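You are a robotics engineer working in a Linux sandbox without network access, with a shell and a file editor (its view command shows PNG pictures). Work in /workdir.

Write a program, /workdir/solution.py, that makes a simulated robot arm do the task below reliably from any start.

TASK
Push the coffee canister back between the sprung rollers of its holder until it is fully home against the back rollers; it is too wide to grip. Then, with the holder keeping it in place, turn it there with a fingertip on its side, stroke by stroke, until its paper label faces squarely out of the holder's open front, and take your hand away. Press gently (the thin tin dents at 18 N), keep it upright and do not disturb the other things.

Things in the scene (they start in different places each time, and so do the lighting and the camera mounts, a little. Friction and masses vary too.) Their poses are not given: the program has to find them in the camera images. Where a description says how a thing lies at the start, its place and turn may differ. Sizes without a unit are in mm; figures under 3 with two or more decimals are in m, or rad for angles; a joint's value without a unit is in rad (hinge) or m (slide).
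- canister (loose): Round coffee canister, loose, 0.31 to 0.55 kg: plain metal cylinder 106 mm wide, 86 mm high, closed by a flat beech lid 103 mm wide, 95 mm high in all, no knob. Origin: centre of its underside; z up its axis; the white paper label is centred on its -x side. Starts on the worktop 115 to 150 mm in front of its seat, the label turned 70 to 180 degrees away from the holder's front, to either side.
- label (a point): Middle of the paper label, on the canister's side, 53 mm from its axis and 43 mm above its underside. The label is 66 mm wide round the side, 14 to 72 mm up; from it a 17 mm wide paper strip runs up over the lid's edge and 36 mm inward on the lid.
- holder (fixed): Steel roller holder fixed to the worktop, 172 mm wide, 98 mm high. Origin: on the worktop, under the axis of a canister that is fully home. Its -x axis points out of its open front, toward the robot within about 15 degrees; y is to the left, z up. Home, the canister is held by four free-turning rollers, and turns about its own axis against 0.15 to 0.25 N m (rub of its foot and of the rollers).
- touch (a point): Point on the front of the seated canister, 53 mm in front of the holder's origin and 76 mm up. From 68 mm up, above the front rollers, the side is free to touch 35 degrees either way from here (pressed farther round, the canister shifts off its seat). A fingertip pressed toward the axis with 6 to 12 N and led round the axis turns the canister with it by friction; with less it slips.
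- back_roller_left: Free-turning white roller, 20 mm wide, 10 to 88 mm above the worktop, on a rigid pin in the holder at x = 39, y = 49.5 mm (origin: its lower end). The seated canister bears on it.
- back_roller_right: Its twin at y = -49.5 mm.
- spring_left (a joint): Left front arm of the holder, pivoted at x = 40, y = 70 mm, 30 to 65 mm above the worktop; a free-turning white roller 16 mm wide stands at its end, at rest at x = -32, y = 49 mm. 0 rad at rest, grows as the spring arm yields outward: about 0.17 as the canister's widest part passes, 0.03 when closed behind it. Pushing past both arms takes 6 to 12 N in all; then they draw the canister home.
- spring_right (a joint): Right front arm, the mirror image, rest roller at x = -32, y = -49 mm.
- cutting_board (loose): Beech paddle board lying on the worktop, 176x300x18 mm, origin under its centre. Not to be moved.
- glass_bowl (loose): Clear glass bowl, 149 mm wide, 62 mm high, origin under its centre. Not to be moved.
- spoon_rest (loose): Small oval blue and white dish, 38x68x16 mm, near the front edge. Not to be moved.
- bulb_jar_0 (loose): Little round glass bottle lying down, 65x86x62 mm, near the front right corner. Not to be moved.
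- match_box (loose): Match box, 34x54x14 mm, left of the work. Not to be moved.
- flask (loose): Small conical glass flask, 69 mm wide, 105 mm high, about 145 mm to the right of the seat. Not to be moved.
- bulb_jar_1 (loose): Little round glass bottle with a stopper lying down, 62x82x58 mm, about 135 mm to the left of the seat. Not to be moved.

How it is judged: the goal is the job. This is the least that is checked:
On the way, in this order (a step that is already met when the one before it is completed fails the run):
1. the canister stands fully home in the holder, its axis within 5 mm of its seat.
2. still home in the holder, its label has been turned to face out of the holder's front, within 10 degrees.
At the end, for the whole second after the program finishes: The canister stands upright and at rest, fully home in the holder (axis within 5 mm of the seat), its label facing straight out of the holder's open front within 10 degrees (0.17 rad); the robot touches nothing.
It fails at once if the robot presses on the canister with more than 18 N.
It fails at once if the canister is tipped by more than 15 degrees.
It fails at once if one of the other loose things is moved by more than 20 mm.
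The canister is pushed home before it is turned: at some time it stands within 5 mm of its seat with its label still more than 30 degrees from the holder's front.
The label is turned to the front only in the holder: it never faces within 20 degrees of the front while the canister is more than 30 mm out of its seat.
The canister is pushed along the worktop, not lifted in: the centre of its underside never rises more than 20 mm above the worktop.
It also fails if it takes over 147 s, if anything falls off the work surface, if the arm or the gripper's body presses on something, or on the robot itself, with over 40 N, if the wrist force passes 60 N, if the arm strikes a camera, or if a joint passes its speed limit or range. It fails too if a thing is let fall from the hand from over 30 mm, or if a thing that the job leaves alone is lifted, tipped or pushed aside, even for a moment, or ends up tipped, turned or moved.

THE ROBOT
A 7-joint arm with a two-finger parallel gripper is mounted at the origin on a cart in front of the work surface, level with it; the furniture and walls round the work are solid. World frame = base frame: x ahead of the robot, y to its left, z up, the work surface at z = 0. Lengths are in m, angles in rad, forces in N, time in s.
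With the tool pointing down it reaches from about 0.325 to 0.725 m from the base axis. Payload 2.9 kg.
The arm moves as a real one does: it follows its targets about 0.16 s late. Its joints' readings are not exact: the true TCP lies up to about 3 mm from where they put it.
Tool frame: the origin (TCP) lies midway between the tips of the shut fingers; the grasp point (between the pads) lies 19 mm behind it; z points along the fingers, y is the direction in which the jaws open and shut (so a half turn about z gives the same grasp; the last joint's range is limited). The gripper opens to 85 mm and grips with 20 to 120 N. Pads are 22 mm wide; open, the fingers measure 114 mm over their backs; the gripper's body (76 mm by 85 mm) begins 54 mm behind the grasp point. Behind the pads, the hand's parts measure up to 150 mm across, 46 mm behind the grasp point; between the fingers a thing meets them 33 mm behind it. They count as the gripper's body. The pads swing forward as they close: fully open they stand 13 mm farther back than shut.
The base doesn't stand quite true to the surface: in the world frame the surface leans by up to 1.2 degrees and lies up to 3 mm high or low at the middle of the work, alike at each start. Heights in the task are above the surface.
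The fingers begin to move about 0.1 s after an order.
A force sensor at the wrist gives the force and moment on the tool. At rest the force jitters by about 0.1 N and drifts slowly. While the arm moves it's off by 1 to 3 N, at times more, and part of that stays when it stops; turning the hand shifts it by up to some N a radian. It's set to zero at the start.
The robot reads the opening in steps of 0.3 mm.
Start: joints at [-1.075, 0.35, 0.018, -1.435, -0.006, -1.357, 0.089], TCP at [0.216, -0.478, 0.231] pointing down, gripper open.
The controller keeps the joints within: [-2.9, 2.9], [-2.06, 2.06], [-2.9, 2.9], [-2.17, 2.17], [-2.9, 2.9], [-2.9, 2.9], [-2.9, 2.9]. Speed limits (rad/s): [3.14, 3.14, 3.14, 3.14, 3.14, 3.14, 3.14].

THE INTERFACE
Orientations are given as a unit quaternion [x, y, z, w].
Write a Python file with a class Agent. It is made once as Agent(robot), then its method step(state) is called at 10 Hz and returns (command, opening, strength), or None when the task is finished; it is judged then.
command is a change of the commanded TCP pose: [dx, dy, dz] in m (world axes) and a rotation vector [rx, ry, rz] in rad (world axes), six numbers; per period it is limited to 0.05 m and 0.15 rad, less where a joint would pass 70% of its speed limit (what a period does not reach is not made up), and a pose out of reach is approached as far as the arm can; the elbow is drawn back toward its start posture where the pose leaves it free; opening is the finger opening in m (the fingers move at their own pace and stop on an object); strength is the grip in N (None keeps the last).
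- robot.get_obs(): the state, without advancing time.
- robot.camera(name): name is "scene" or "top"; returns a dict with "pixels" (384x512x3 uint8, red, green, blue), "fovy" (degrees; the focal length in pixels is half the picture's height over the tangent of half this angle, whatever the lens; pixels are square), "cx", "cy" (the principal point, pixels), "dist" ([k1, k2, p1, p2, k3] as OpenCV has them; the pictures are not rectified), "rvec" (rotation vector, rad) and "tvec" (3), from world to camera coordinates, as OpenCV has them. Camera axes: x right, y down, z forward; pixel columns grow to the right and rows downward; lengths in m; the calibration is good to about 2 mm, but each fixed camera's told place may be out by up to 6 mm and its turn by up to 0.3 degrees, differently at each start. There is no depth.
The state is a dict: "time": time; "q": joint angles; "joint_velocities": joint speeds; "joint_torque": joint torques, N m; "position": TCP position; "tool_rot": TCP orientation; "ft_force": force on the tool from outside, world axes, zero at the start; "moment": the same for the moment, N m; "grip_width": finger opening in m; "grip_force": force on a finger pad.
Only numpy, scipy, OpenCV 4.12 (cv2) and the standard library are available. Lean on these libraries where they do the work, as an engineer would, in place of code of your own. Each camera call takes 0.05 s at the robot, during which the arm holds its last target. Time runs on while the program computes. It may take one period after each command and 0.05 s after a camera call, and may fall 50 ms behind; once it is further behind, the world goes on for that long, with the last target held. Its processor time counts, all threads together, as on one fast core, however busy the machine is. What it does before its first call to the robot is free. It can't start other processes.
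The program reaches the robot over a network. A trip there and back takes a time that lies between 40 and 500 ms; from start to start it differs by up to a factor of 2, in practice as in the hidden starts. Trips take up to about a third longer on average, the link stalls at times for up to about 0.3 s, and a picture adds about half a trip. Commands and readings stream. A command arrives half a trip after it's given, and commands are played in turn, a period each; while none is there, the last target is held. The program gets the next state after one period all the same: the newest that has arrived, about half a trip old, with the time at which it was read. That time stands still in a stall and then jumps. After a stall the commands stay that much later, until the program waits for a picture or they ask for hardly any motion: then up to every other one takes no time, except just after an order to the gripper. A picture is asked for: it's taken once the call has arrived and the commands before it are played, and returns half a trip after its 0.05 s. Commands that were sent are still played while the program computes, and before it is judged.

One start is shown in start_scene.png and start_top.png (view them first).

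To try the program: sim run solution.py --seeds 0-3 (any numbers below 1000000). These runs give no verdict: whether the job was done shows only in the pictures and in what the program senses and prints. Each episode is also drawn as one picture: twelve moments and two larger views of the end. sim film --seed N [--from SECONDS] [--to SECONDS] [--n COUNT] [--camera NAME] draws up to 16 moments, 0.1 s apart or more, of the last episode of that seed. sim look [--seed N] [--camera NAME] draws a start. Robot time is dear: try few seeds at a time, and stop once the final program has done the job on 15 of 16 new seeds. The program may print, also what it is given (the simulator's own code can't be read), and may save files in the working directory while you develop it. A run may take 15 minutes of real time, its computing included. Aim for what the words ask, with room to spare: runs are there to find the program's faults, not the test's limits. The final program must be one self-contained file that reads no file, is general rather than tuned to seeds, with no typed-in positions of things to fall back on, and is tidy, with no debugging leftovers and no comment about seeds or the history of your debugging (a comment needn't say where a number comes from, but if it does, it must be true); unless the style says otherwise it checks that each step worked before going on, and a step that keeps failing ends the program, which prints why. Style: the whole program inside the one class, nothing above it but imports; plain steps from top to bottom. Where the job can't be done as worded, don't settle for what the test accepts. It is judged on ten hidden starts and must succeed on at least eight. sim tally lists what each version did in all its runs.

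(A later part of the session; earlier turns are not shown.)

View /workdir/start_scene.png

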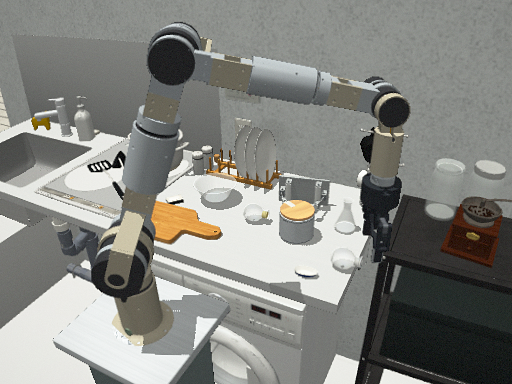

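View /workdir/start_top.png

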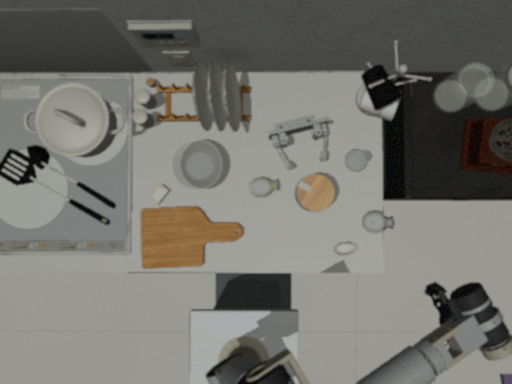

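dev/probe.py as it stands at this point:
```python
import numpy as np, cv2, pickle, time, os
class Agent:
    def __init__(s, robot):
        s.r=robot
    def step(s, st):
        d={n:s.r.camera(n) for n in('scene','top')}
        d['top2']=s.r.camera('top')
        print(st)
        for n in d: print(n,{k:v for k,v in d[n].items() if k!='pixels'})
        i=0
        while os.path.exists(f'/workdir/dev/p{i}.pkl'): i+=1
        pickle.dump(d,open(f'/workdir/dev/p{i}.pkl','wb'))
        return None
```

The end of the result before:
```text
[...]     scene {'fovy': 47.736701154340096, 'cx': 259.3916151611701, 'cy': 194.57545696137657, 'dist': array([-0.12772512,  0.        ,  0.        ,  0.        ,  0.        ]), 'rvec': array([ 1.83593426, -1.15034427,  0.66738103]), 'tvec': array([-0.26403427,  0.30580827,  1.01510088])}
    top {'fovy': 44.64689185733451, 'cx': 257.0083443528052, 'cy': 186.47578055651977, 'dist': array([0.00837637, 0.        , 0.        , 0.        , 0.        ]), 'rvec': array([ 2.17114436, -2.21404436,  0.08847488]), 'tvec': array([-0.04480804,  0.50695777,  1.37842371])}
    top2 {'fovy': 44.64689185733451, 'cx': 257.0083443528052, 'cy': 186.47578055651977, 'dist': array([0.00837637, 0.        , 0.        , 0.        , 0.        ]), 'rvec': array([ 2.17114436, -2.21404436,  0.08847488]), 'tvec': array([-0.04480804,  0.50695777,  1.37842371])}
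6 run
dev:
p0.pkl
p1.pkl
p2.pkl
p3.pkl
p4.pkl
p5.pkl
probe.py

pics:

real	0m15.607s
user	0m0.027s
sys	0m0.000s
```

```bash
cd /workdir; cat > dev/v.py <<'E'
import pickle,cv2,numpy as np
def proj(c,P):
    f=192/np.tan(np.radians(c['fovy'])/2);K=np.array([[f,0,c['cx']],[0,f,c['cy']],[0,0,1]])
    return cv2.projectPoints(np.array(P,float).reshape(-1,3),c['rvec'],c['tvec'],K,c['dist'])[0].reshape(-1,2)
if __name__=='__main__':
  for n in('top','scene'):
    T=[]
    for i in range(6):
        d=pickle.load(open(f'dev/p{i}.pkl','rb'));c=d[n]
        u,v=proj(c,[.54,-.2,.05])[0].astype(int)
        R=cv2.Rodrigues(c['rvec'])[0];print(n,-R.T@c['tvec'], (d['top']['pixels'].astype(float)-d['top2']['pixels']).std())
        T.append(cv2.resize(c['pixels'][v-60:v+60,u-60:u+60,::-1],None,fx=5,fy=5,interpolation=cv2.INTER_CUBIC))
    cv2.imwrite(f'dev/{n}.png',np.vstack([np.hstack(T[:3]),np.hstack(T[3:])]))
E
python3 dev/v.py
```

View /workdir/dev/top.png

View /workdir/dev/scene.png

```text
top [ 0.43472945 -0.0350186   1.38388371] 2.3228706353654203
top [ 0.43598755 -0.04274654  1.40775827] 2.252705754739231
top [ 0.42068186 -0.04227371  1.41266782] 2.2378370358822623
top [ 0.43490407 -0.02428656  1.38826955] 2.1537939822084318
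top [ 0.41104512 -0.03637981  1.41024264] 2.3549072491723075
top [ 0.43695701 -0.03684349  1.38052284] 2.2386953777936305
scene [-0.53109809 -0.56197897  0.77372318] 2.3228706353654203
scene [-0.54249374 -0.5688927   0.78384959] 2.252705754739231
scene [-0.55199948 -0.58060867  0.77958929] 2.2378370358822623
scene [-0.54723957 -0.58038879  0.77104693] 2.1537939822084318
scene [-0.54034985 -0.55271802  0.77213175] 2.3549072491723075
scene [-0.53613253 -0.557976    0.79528718] 2.2386953777936305
```

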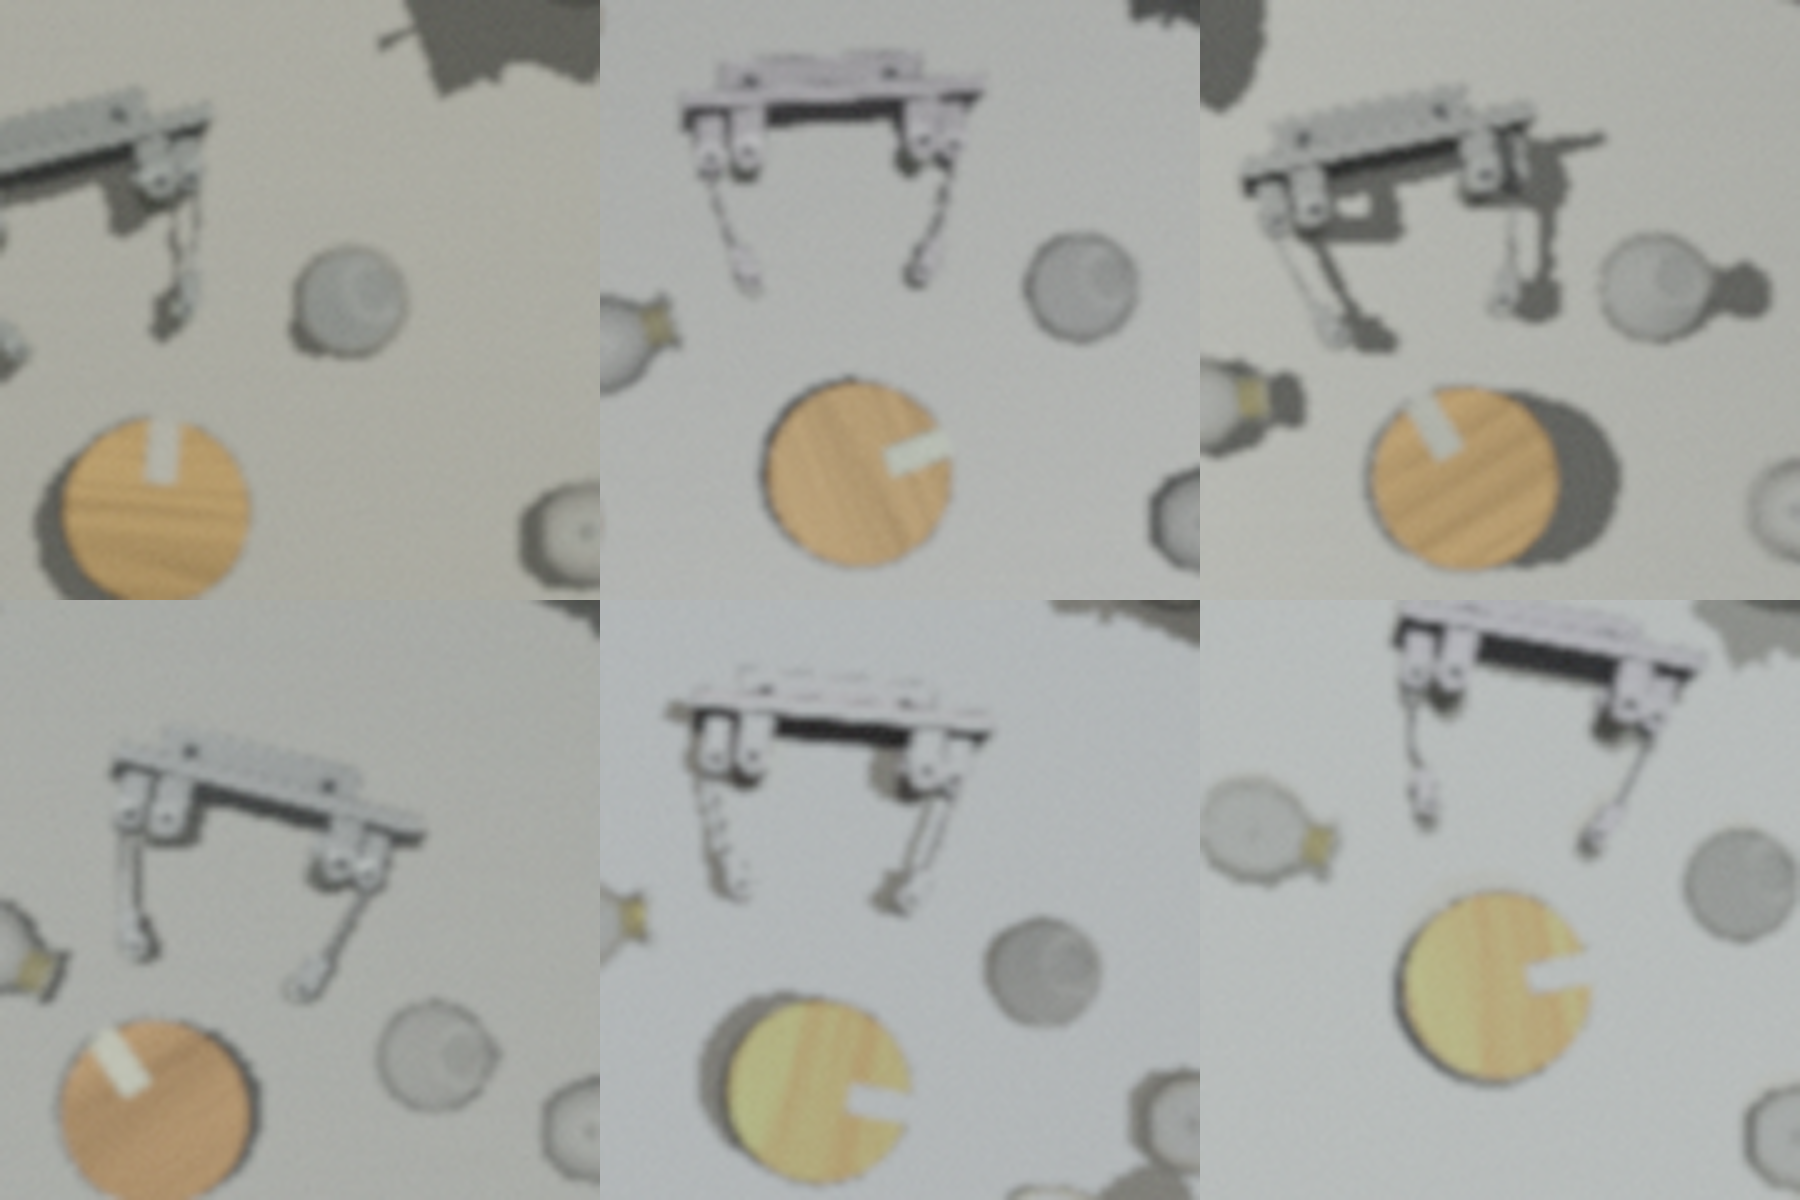

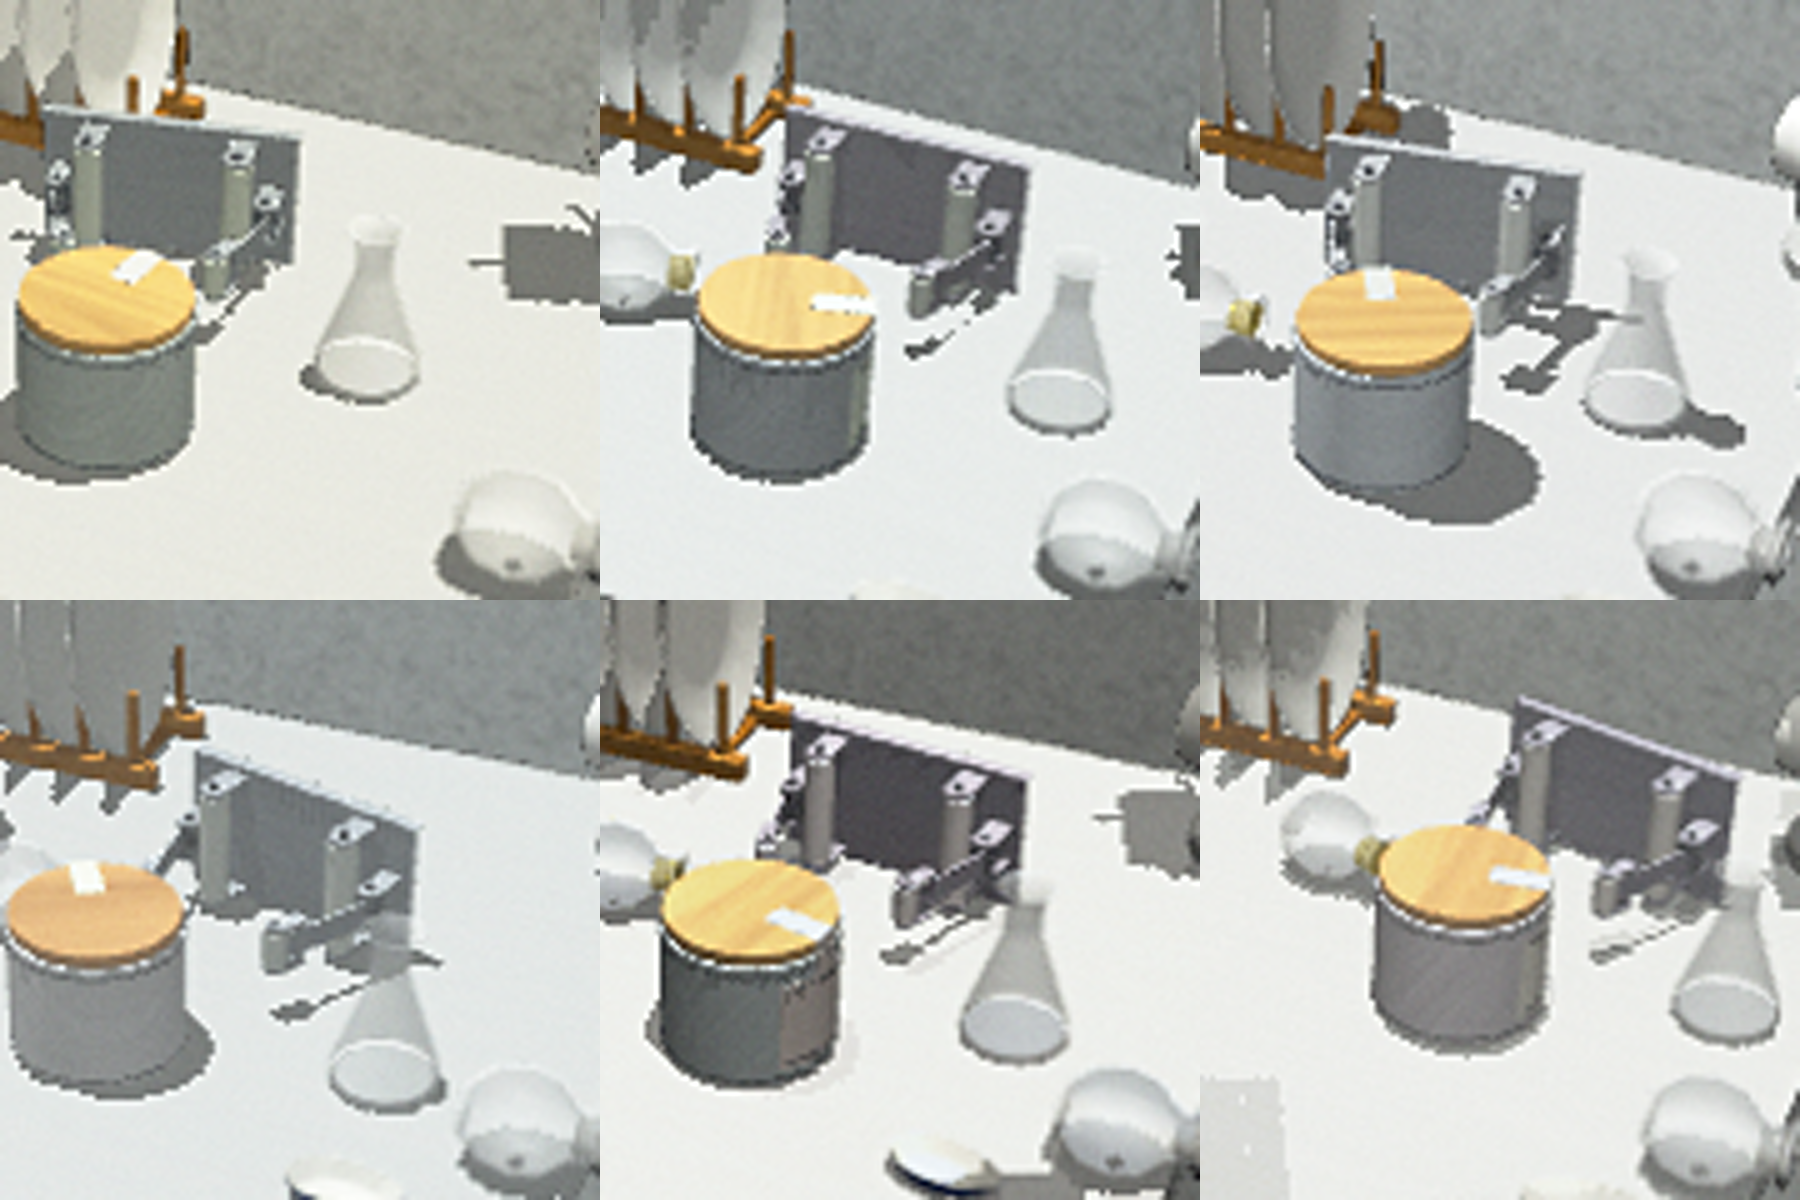

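```bash
cd /workdir; cat > dev/v2.py <<'E'
import sys;sys.path.insert(0,'dev')
from v import *
from scipy.optimize import least_squares
def uv(i,n,x,y):
    d=pickle.load(open(f'dev/p{i}.pkl','rb'));c=d[n]
    u,v=proj(c,[.54,-.2,.05])[0].astype(int)
    return c,np.array([u-60+(x%600+.5)/5-.5,v-60+(y%600+.5)/5-.5])
def tri(i,a,b):
    c1,p1=uv(i,'top',*a);c2,p2=uv(i,'scene',*b)
    r=least_squares(lambda P:np.r_[proj(c1,P)[0]-p1,proj(c2,P)[0]-p2],[.5,-.2,.05]);return r.x,r.fun
D={1:dict(pl=((747,153),(825,141)),pr=((925,142),(966,176)),vr=((953,145),(992,222)),cl=((680,98),(786,106)),cr=((983,92),(1030,165)),can=((860,473),(785,300)),fr=((923,270),(922,268))),
4:dict(pl=((750,755),(824,748)),pr=((927,769),(960,785)),vr=((955,772),(990,834)),cl=((693,705),(792,712)),cr=((995,730),(1033,777)),can=((820,1090),(750,906))),
3:dict(pl=((166,818),(215,787)),pr=((340,864),(345,833)),vr=((370,868),(373,885)),cl=((112,762),(196,750)),cr=((425,830),(421,828)))}
for i in D:
    P={k:tri(i,*v) for k,v in D[i].items()}
    y=P['pl'][0]-P['pr'][0];y[2]=0;print(np.linalg.norm(y));y/=np.linalg.norm(y);x=np.cross(y,[0,0,1]);o=(P['pl'][0]+P['pr'][0])/2-.039*x;o[2]=0
    print(i,o,np.degrees(np.arctan2(x[1],x[0])))
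    for k in P: print(k,(np.array([x,y,[0,0,1]])@(P[k][0]-o)*1e3).round(1),P[k][1].round(1))
T=[]
for i in(1,3,4):
    d=pickle.load(open(f'dev/p{i}.pkl','rb'));row=[]
    for n in('top','scene'):
        c=d[n];u,v=proj(c,[.6,-.17,.05])[0].astype(int)
        im=c['pixels'] if n=='scene' else ((c['pixels'].astype(float)+d['top2']['pixels'])/2*1.3).clip(0,255).astype('uint8')
        row.append(cv2.resize(im[v-35:v+35,u-45:u+45,::-1],None,fx=9,fy=9,interpolation=cv2.INTER_CUBIC))
    T.append(np.hstack(row))
cv2.imwrite('dev/z.png',np.vstack(T))
E
python3 dev/v2.py
```

View /workdir/dev/z.png

```text
0.09895426824299937
1 [ 0.5846675  -0.15690719  0.        ] 2.505534655316331
pl [ 39.   49.5 100.2] [-0.3  0.2  0.4 -0. ]
pr [ 39.  -49.5 101.9] [-0.8  0.3  0.9 -0.1]
vr [ 40.6 -69.6  72.5] [-0.6  0.3  0.8 -0.1]
cl [ 71.1  87.3 101.3] [-1.   0.5  1.3 -0. ]
cr [ 64.8 -83.4 106.7] [-0.6  0.3  0.8 -0.1]
can [-145.    -1.4   97.2] [-1.1  0.5  1.3 -0. ]
fr [-30.4 -47.7  70. ] [-0.8  0.4  1.  -0.1]
0.0991964784911498
4 [ 0.5776317  -0.15498521  0.        ] -6.243557434373586
pl [39.  49.6 97.5] [ 0.4 -0.2 -0.5  0. ]
pr [ 39.  -49.6 100.1] [-0.  0.  0. -0.]
vr [ 44.3 -70.   67.8] [ 0.1 -0.1 -0.1  0. ]
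cl [ 62.9  85.3 103.5] [ 0.1 -0.  -0.1  0. ]
cr [ 64.4 -86.6 104.6] [ 0.3 -0.1 -0.4  0.1]
can [-147.2   -4.6   95.6] [-0.1  0.1  0.1 -0. ]
0.10035510894637396
3 [ 0.53603519 -0.15769982  0.        ] -14.695979952050065
pl [39.  50.2 92.5] [ 0.3 -0.2 -0.4  0. ]
pr [ 39.  -50.2  94.9] [ 0.5 -0.2 -0.6  0.1]
vr [ 44.9 -70.4  62.3] [ 0.2 -0.1 -0.2  0. ]
cl [61.9 86.2 97.7] [ 0.8 -0.4 -1.1  0.1]
cr [ 67.8 -89.2 100. ] [-0.   0.   0.1 -0. ]
```

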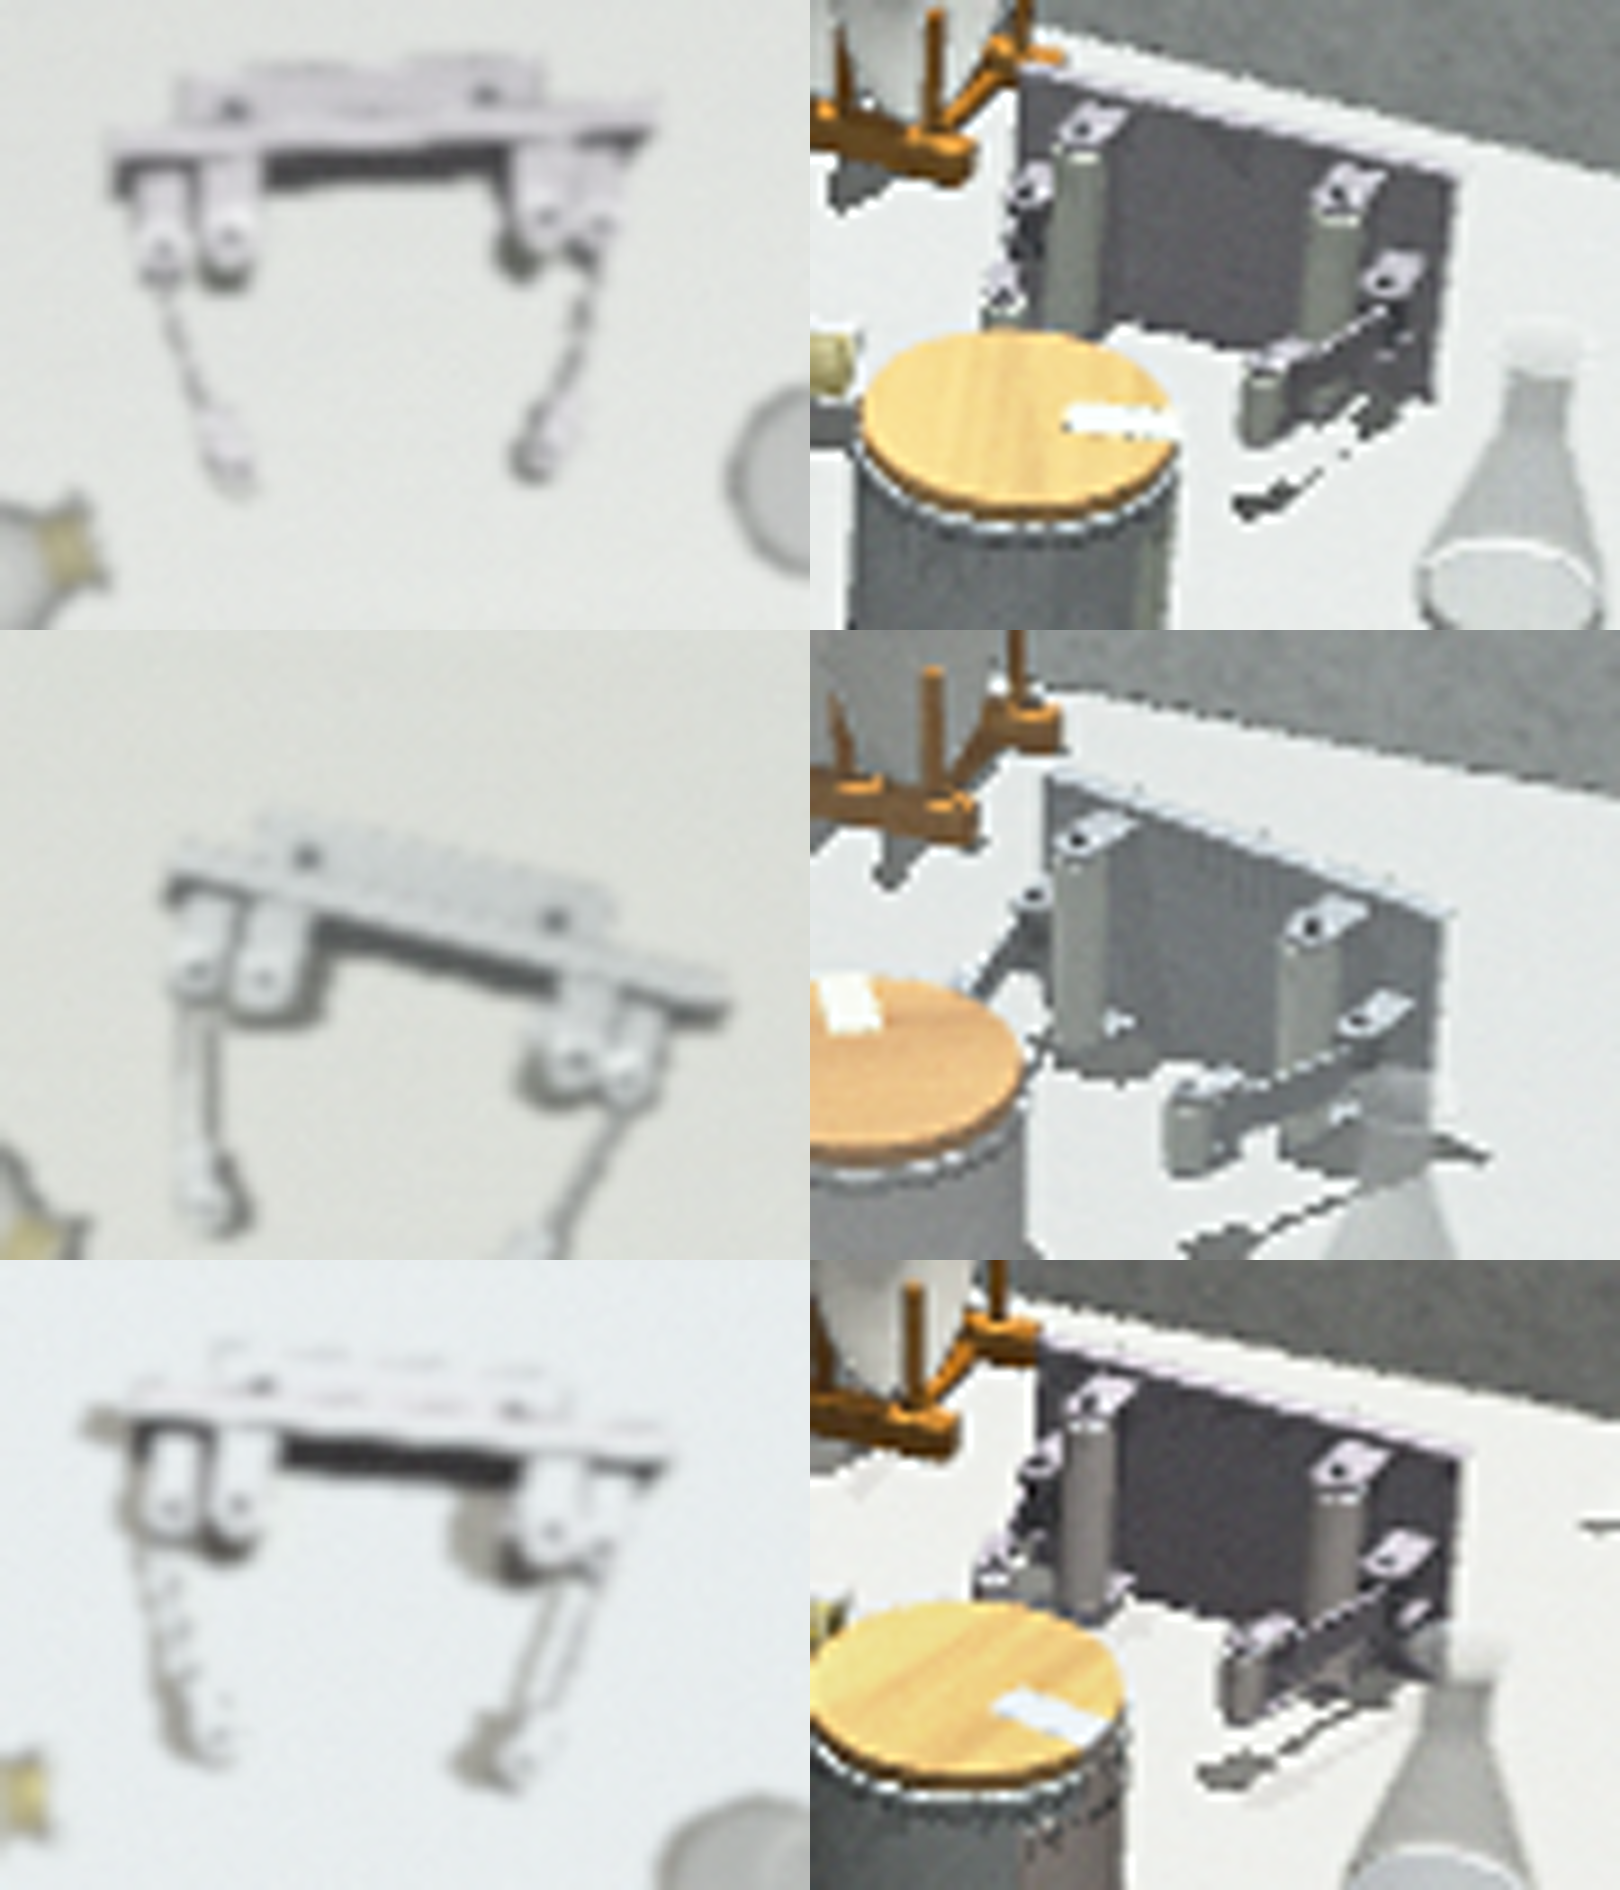

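```bash
cd /workdir; cat > dev/per.py <<'E'
import cv2, numpy as np
from scipy.optimize import least_squares, minimize
from scipy.special import ndtr
class P:
    LID_R=.0515; LID_Z=.095
    @staticmethod
    def project(cam, pts):
        f = cam["pixels"].shape[0] / 2 / np.tan(np.radians(cam["fovy"]) / 2)
        K = np.array([[f, 0, cam["cx"]], [0, f, cam["cy"]], [0, 0, 1]])
        return cv2.projectPoints(np.asarray(pts, float).reshape(-1, 3), cam["rvec"], cam["tvec"], K, cam["dist"])[0].reshape(-1, 2)
    def wood_map(self, cam, centre, half, pitch):
        ticks = np.arange(-half, half + pitch / 2, pitch)
        xy = np.stack(np.meshgrid(ticks, ticks, indexing="ij"), -1) + centre
        uv = self.project(cam, np.dstack([xy, np.full(xy.shape[:2], self.LID_Z)]))
        rgb = cv2.remap(cam["pixels"].astype(np.float32), uv.reshape(xy.shape).astype(np.float32), None, cv2.INTER_LINEAR)
        return xy, (rgb[..., 0] - rgb[..., 2])/max(np.median(rgb),1), rgb
    def lid_model(self, xy, x, y, a):
        d = xy - (x, y)
        along = d @ (np.cos(a), np.sin(a)); across = d @ (-np.sin(a), np.cos(a))
        b=.002
        disc = ndtr((self.LID_R - np.hypot(along, across)) / b)
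        strip = ndtr((along - (self.LID_R - .036)) / b) * ndtr((.0085 - abs(across)) / b)
        return disc * (1 - strip)
    def find_lid(self, cam, centre, half):
        pitch=.004
        xy, wood, _ = self.wood_map(cam, centre, half+.072, pitch)
        t=np.arange(-18,19)*pitch
        disc = (np.hypot(*np.meshgrid(t,t))<self.LID_R).astype(np.float32)
        m = cv2.matchTemplate(wood, disc, cv2.TM_CCOEFF_NORMED)*(cv2.matchTemplate(wood, disc/disc.sum(), cv2.TM_CCORR)>.1)
        i,j=np.unravel_index(m.argmax(), m.shape)
        c=xy[i+18,j+18]
        xy, wood, _ = self.wood_map(cam, c, .064, .002)
        keep=np.linalg.norm(xy-c,axis=2)<.064
        xy,wood=xy[keep],wood[keep]
        angles=np.radians(np.arange(0,360,8))
        a=max(angles,key=lambda a: np.corrcoef(self.lid_model(xy,*c,a),wood)[0,1])
        lo,hi=np.percentile(wood,[15,70])
        fit=least_squares(lambda p: p[3]+p[4]*self.lid_model(xy,*p[:3])-(wood-lo)/(hi-lo),[*c,a,0,1],x_scale=[.001,.001,.03,.1,.1],loss='soft_l1',f_scale=.2)
        return fit.x[:2],fit.x[2],np.corrcoef(self.lid_model(xy,*fit.x[:3]),wood)[0,1],m.max(),hi-lo
    def parts(self):
        def box(x0,x1,y0,y1): return np.array([[x0,y0],[x1,y0],[x1,y1],[x0,y1]],float)
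        t=np.linspace(0,2*np.pi,10,endpoint=False)
        def disc(x,y,r): return np.c_[x+r*np.cos(t),y+r*np.sin(t)]
        L=[(box(62,68,-86,86),0,98)]
        for s in (1,-1):
            side=[(disc(39,49.5,10),10,88),(np.array([[40,68.5],[40,71.5],[-32,50.5],[-32,47.5]]),35,60),(disc(-32,49,8),30,65),
              (box(33,62,62,78),66,70),(box(31,62,40.5,58.5),90,94)]
            L+= [(o*(1,s),a,b) for o,a,b in side]
        return [(o/1e3,a/1e3,b/1e3) for o,a,b in L]
    def draw(self,cam,pose,corner,size,ss=4):
        c,s=np.cos(pose[2]),np.sin(pose[2]);R=np.array([[c,s],[-s,c]])
        im=np.full((size[1]*ss,size[0]*ss),255,np.uint8)
        for o,a,b in self.parts():
            w=o@R+pose[:2];n=len(w)
            uv=self.project(cam,np.c_[np.vstack([w,w]),np.repeat([a,b],n)])
            q=np.round(((uv-corner+.5)*ss-.5)*16).astype(np.int32)
            cv2.fillConvexPoly(im,cv2.convexHull(q),0,cv2.LINE_AA,4)
            cv2.fillConvexPoly(im,q[n:],255,cv2.LINE_AA,4)
        return cv2.GaussianBlur(cv2.resize(im,size,interpolation=cv2.INTER_AREA).astype(np.float32),(0,0),.8)
    def find_holder(self,cam,can):
        grey=cv2.cvtColor(cam['pixels'],cv2.COLOR_RGB2GRAY).astype(np.float32)
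        def fine(im): return im-cv2.GaussianBlur(im,(0,0),3)
        grey=fine(grey)
        best=[]
        def window(pose):
            c,s=np.cos(pose[2]),np.sin(pose[2]);R=np.array([[c,s],[-s,c]])
            w=np.array([[-.045,-.1],[-.045,.1],[.085,.1],[.085,-.1]])@R+pose[:2]
            uv=self.project(cam,np.c_[w,np.full(4,.07)]).astype(np.int32)
            x,y,w,h=cv2.boundingRect(uv);return np.array([x,y]),(w,h)
        for yaw in np.radians(np.arange(-36,37,3)):
            pose=np.r_[can+.132*np.array([np.cos(yaw),np.sin(yaw)]),yaw]
            (x,y),(w,h)=window(pose);M=16
            m=cv2.matchTemplate(grey[y-M:y+h+M,x-M:x+w+M],fine(self.draw(cam,pose,(x,y),(w,h))),cv2.TM_CCOEFF_NORMED)
            _,sc,_,loc=cv2.minMaxLoc(m)
            p=self.project(cam,np.r_[pose[:2],.07]+np.array([[0,0,0],[.01,0,0],[0,.01,0]]))
            pose[:2]+=np.linalg.solve((p[1:]-p[0]).T/.01,np.array(loc)-M)
            best.append((sc,pose))
        sc,pose=max(best,key=lambda b:b[0])
        (x,y),(w,h)=window(pose)
        cost=lambda p:-cv2.matchTemplate(grey[y:y+h,x:x+w],fine(self.draw(cam,p,(x,y),(w,h))),cv2.TM_CCOEFF_NORMED)[0,0]
        r=minimize(cost,pose,method='Nelder-Mead',options=dict(initial_simplex=pose+np.vstack([np.zeros(3),np.diag([.002,.002,.03])]),xatol=3e-4,fatol=1e-3,maxfev=100))
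        others=max(b[0] for b in best if abs(b[1][2]-pose[2])>.12 or np.linalg.norm(b[1][:2]-pose[:2])>.012)
        self.dbg=(x,y,w,h)
        return r.x,-r.fun,sc,others
if __name__=='__main__':
    import pickle,glob,time
    p=P();T=[]
    for i in range(len(glob.glob('dev/p*.pkl'))):
        d=pickle.load(open(f'dev/p{i}.pkl','rb'));cam=d['top'];t=time.process_time()
        c,a,q,m,k=p.find_lid(cam,np.array([.5,0]),.4);t1=time.process_time()
        c2,a2,q2,m2,k2=p.find_lid(d['scene'],c,.03)
        h,s,s0,o=p.find_holder(cam,c);h2=p.find_holder(d['top2'],c)[0]
        R=np.array([[np.cos(h[2]),np.sin(h[2])],[-np.sin(h[2]),np.cos(h[2])]])
        print(i,c.round(4),'%.1f q%.2f %.2f %.2f|'%(np.degrees(a),q,m,k),((c2-c)*1e3).round(1),'%.1f %.2f|'%(np.degrees(a2-a),q2),h[:2].round(4),'%.1f s%.2f %.2f %.2f'%(np.degrees(h[2]),s,s0,o),(R@(c-h[:2])*1e3).round(1),((h2-h)*[1e3,1e3,57]).round(1),'%.2f %.2f'%(t1-t,time.process_time()-t1))
        u,v=p.project(cam,[*h[:2],.05])[0].astype(int)-[45,45]
        im=cv2.resize(cam['pixels'][v:v+75,u:u+90,::-1],None,fx=5,fy=5,interpolation=cv2.INTER_CUBIC)
        for o,a,b in p.parts():
            q=((p.project(cam,np.c_[o@R+h[:2],np.full(len(o),b)])-[u,v]+.5)*5).astype(np.int32);cv2.polylines(im,[q],True,(0,0,255))
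        T.append(im)
    while len(T)%4:T.append(T[0]*0)
    cv2.imwrite('dev/z.png',np.vstack([np.hstack(T[i:i+4]) for i in range(0,len(T),4)]))
E
sim run dev/probe.py --seeds 6-15 >/dev/null; python3 dev/per.py
```

View /workdir/dev/z.png

```text
0 [ 0.4228 -0.1087] 352.6 q1.00 0.93 0.39| [ 4.5 -8.1] -355.5 0.95| [ 0.5583 -0.0742] 12.9 s0.60 0.59 0.30 [-139.8   -3.3] [-0.2  0.1 -0.1] 0.05 0.24
1 [ 0.441  -0.1671] 289.8 q1.00 0.93 0.35| [-1.3  6.1] 8.2 0.95| [ 0.5901 -0.1599] 2.6 s0.82 0.82 0.39 [-149.4   -0.3] [ 0.1  0.1 -0.2] 0.05 0.23
2 [ 0.4373 -0.1696] 29.8 q1.00 0.92 0.39| [-8.5  4.1] -1.0 0.95| [ 0.5639 -0.1437] 9.8 s0.49 0.47 0.25 [-129.2   -4.1] [0. 0. 0.] 0.05 0.23
3 [ 0.4219 -0.1117] 35.3 q0.99 0.93 0.36| [-3.9 -2.7] -1.9 0.97| [ 0.5376 -0.1594] -14.0 s0.64 0.62 0.36 [-123.8   18.3] [-0.1 -0.1 -0. ] 0.05 0.25
4 [ 0.4305 -0.1427] 257.6 q0.98 0.91 0.33| [ 0.3 -0. ] 5.2 0.95| [ 0.58   -0.1545] -6.4 s0.79 0.79 0.38 [-149.8   -5. ] [0. 0. 0.] 0.04 0.22
5 [ 0.4927 -0.1887] 279.1 q0.99 0.93 0.31| [3.3 0.3] 6.0 0.94| [ 0.6208 -0.2127] -12.1 s0.84 0.81 0.39 [-130.2   -3.4] [-0.  0. -0.] 0.04 0.24
6 [ 0.5057 -0.181 ] 320.4 q0.99 0.92 0.26| [9.7 8.5] 5.7 0.94| [ 0.6237 -0.1945] -3.3 s0.73 0.72 0.33 [-118.6    6.6] [ 0.  0. -0.] 0.04 0.25
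7 [ 0.4443 -0.1602] 95.1 q0.99 0.93 0.37| [-3.3  2.1] -2.6 0.95| [ 0.5724 -0.1602] 8.1 s0.66 0.65 0.32 [-126.8   18.2] [0. 0. 0.] 0.04 0.22
8 [ 0.4124 -0.1739] 338.6 q0.97 0.91 0.29| [8.7 1. ] 7.7 0.93| [ 0.5326 -0.1541] 8.2 s0.82 0.76 0.38 [-121.8   -2.4] [0. 0. 0.] 0.04 0.25
9 [ 0.4268 -0.1362] 59.8 q1.00 0.92 0.39| [-8.4 -2.4] -2.2 0.98| [ 0.5655 -0.1693] -7.9 s0.77 0.75 0.39 [-142.    13.7] [-0.   0.  -0.1] 0.04 0.23
10 [ 0.451  -0.0718] 269.1 q1.00 0.94 0.41| [-3.5 -1.6] 4.5 0.95| [ 0.5899 -0.1223] -12.9 s0.62 0.60 0.28 [-146.7   18.3] [-0.  0. -0.] 0.05 0.25
11 [ 0.4857 -0.2031] 61.2 q0.99 0.93 0.35| [9.8 0.8] -3.2 0.91| [ 0.6209 -0.2111] -10.5 s0.65 0.63 0.37 [-134.5  -16.7] [0.1 0.1 0. ] 0.05 0.24
12 [ 0.4338 -0.1792] 269.3 q0.99 0.92 0.36| [ 1.1 -6.7] 5.3 0.95| [ 0.574  -0.1906] -9.6 s0.80 0.78 0.38 [-140.1  -12.2] [ 0.1 -0.1  0.2] 0.04 0.23
13 [ 0.491  -0.1157] 248.4 q0.99 0.94 0.36| [-0.7 -0.7] 2.9 0.95| [ 0.6383 -0.1506] -7.2 s0.77 0.73 0.38 [-150.5   16.2] [0. 0. 0.] 0.05 0.25
14 [ 0.4844 -0.1518] 55.3 q0.99 0.93 0.36| [4.9 1.4] -2.3 0.94| [ 0.6124 -0.1293] 10.5 s0.56 0.53 0.28 [-129.9    1.2] [-0.  -0.   0.1] 0.05 0.23
15 [ 0.4492 -0.1495] 314.1 q0.99 0.92 0.27| [ 0.7 -8. ] 5.5 0.94| [ 0.5815 -0.1655] -13.0 s0.82 0.80 0.41 [-132.4  -14.3] [ 0. -0.  0.] 0.04 0.24
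```

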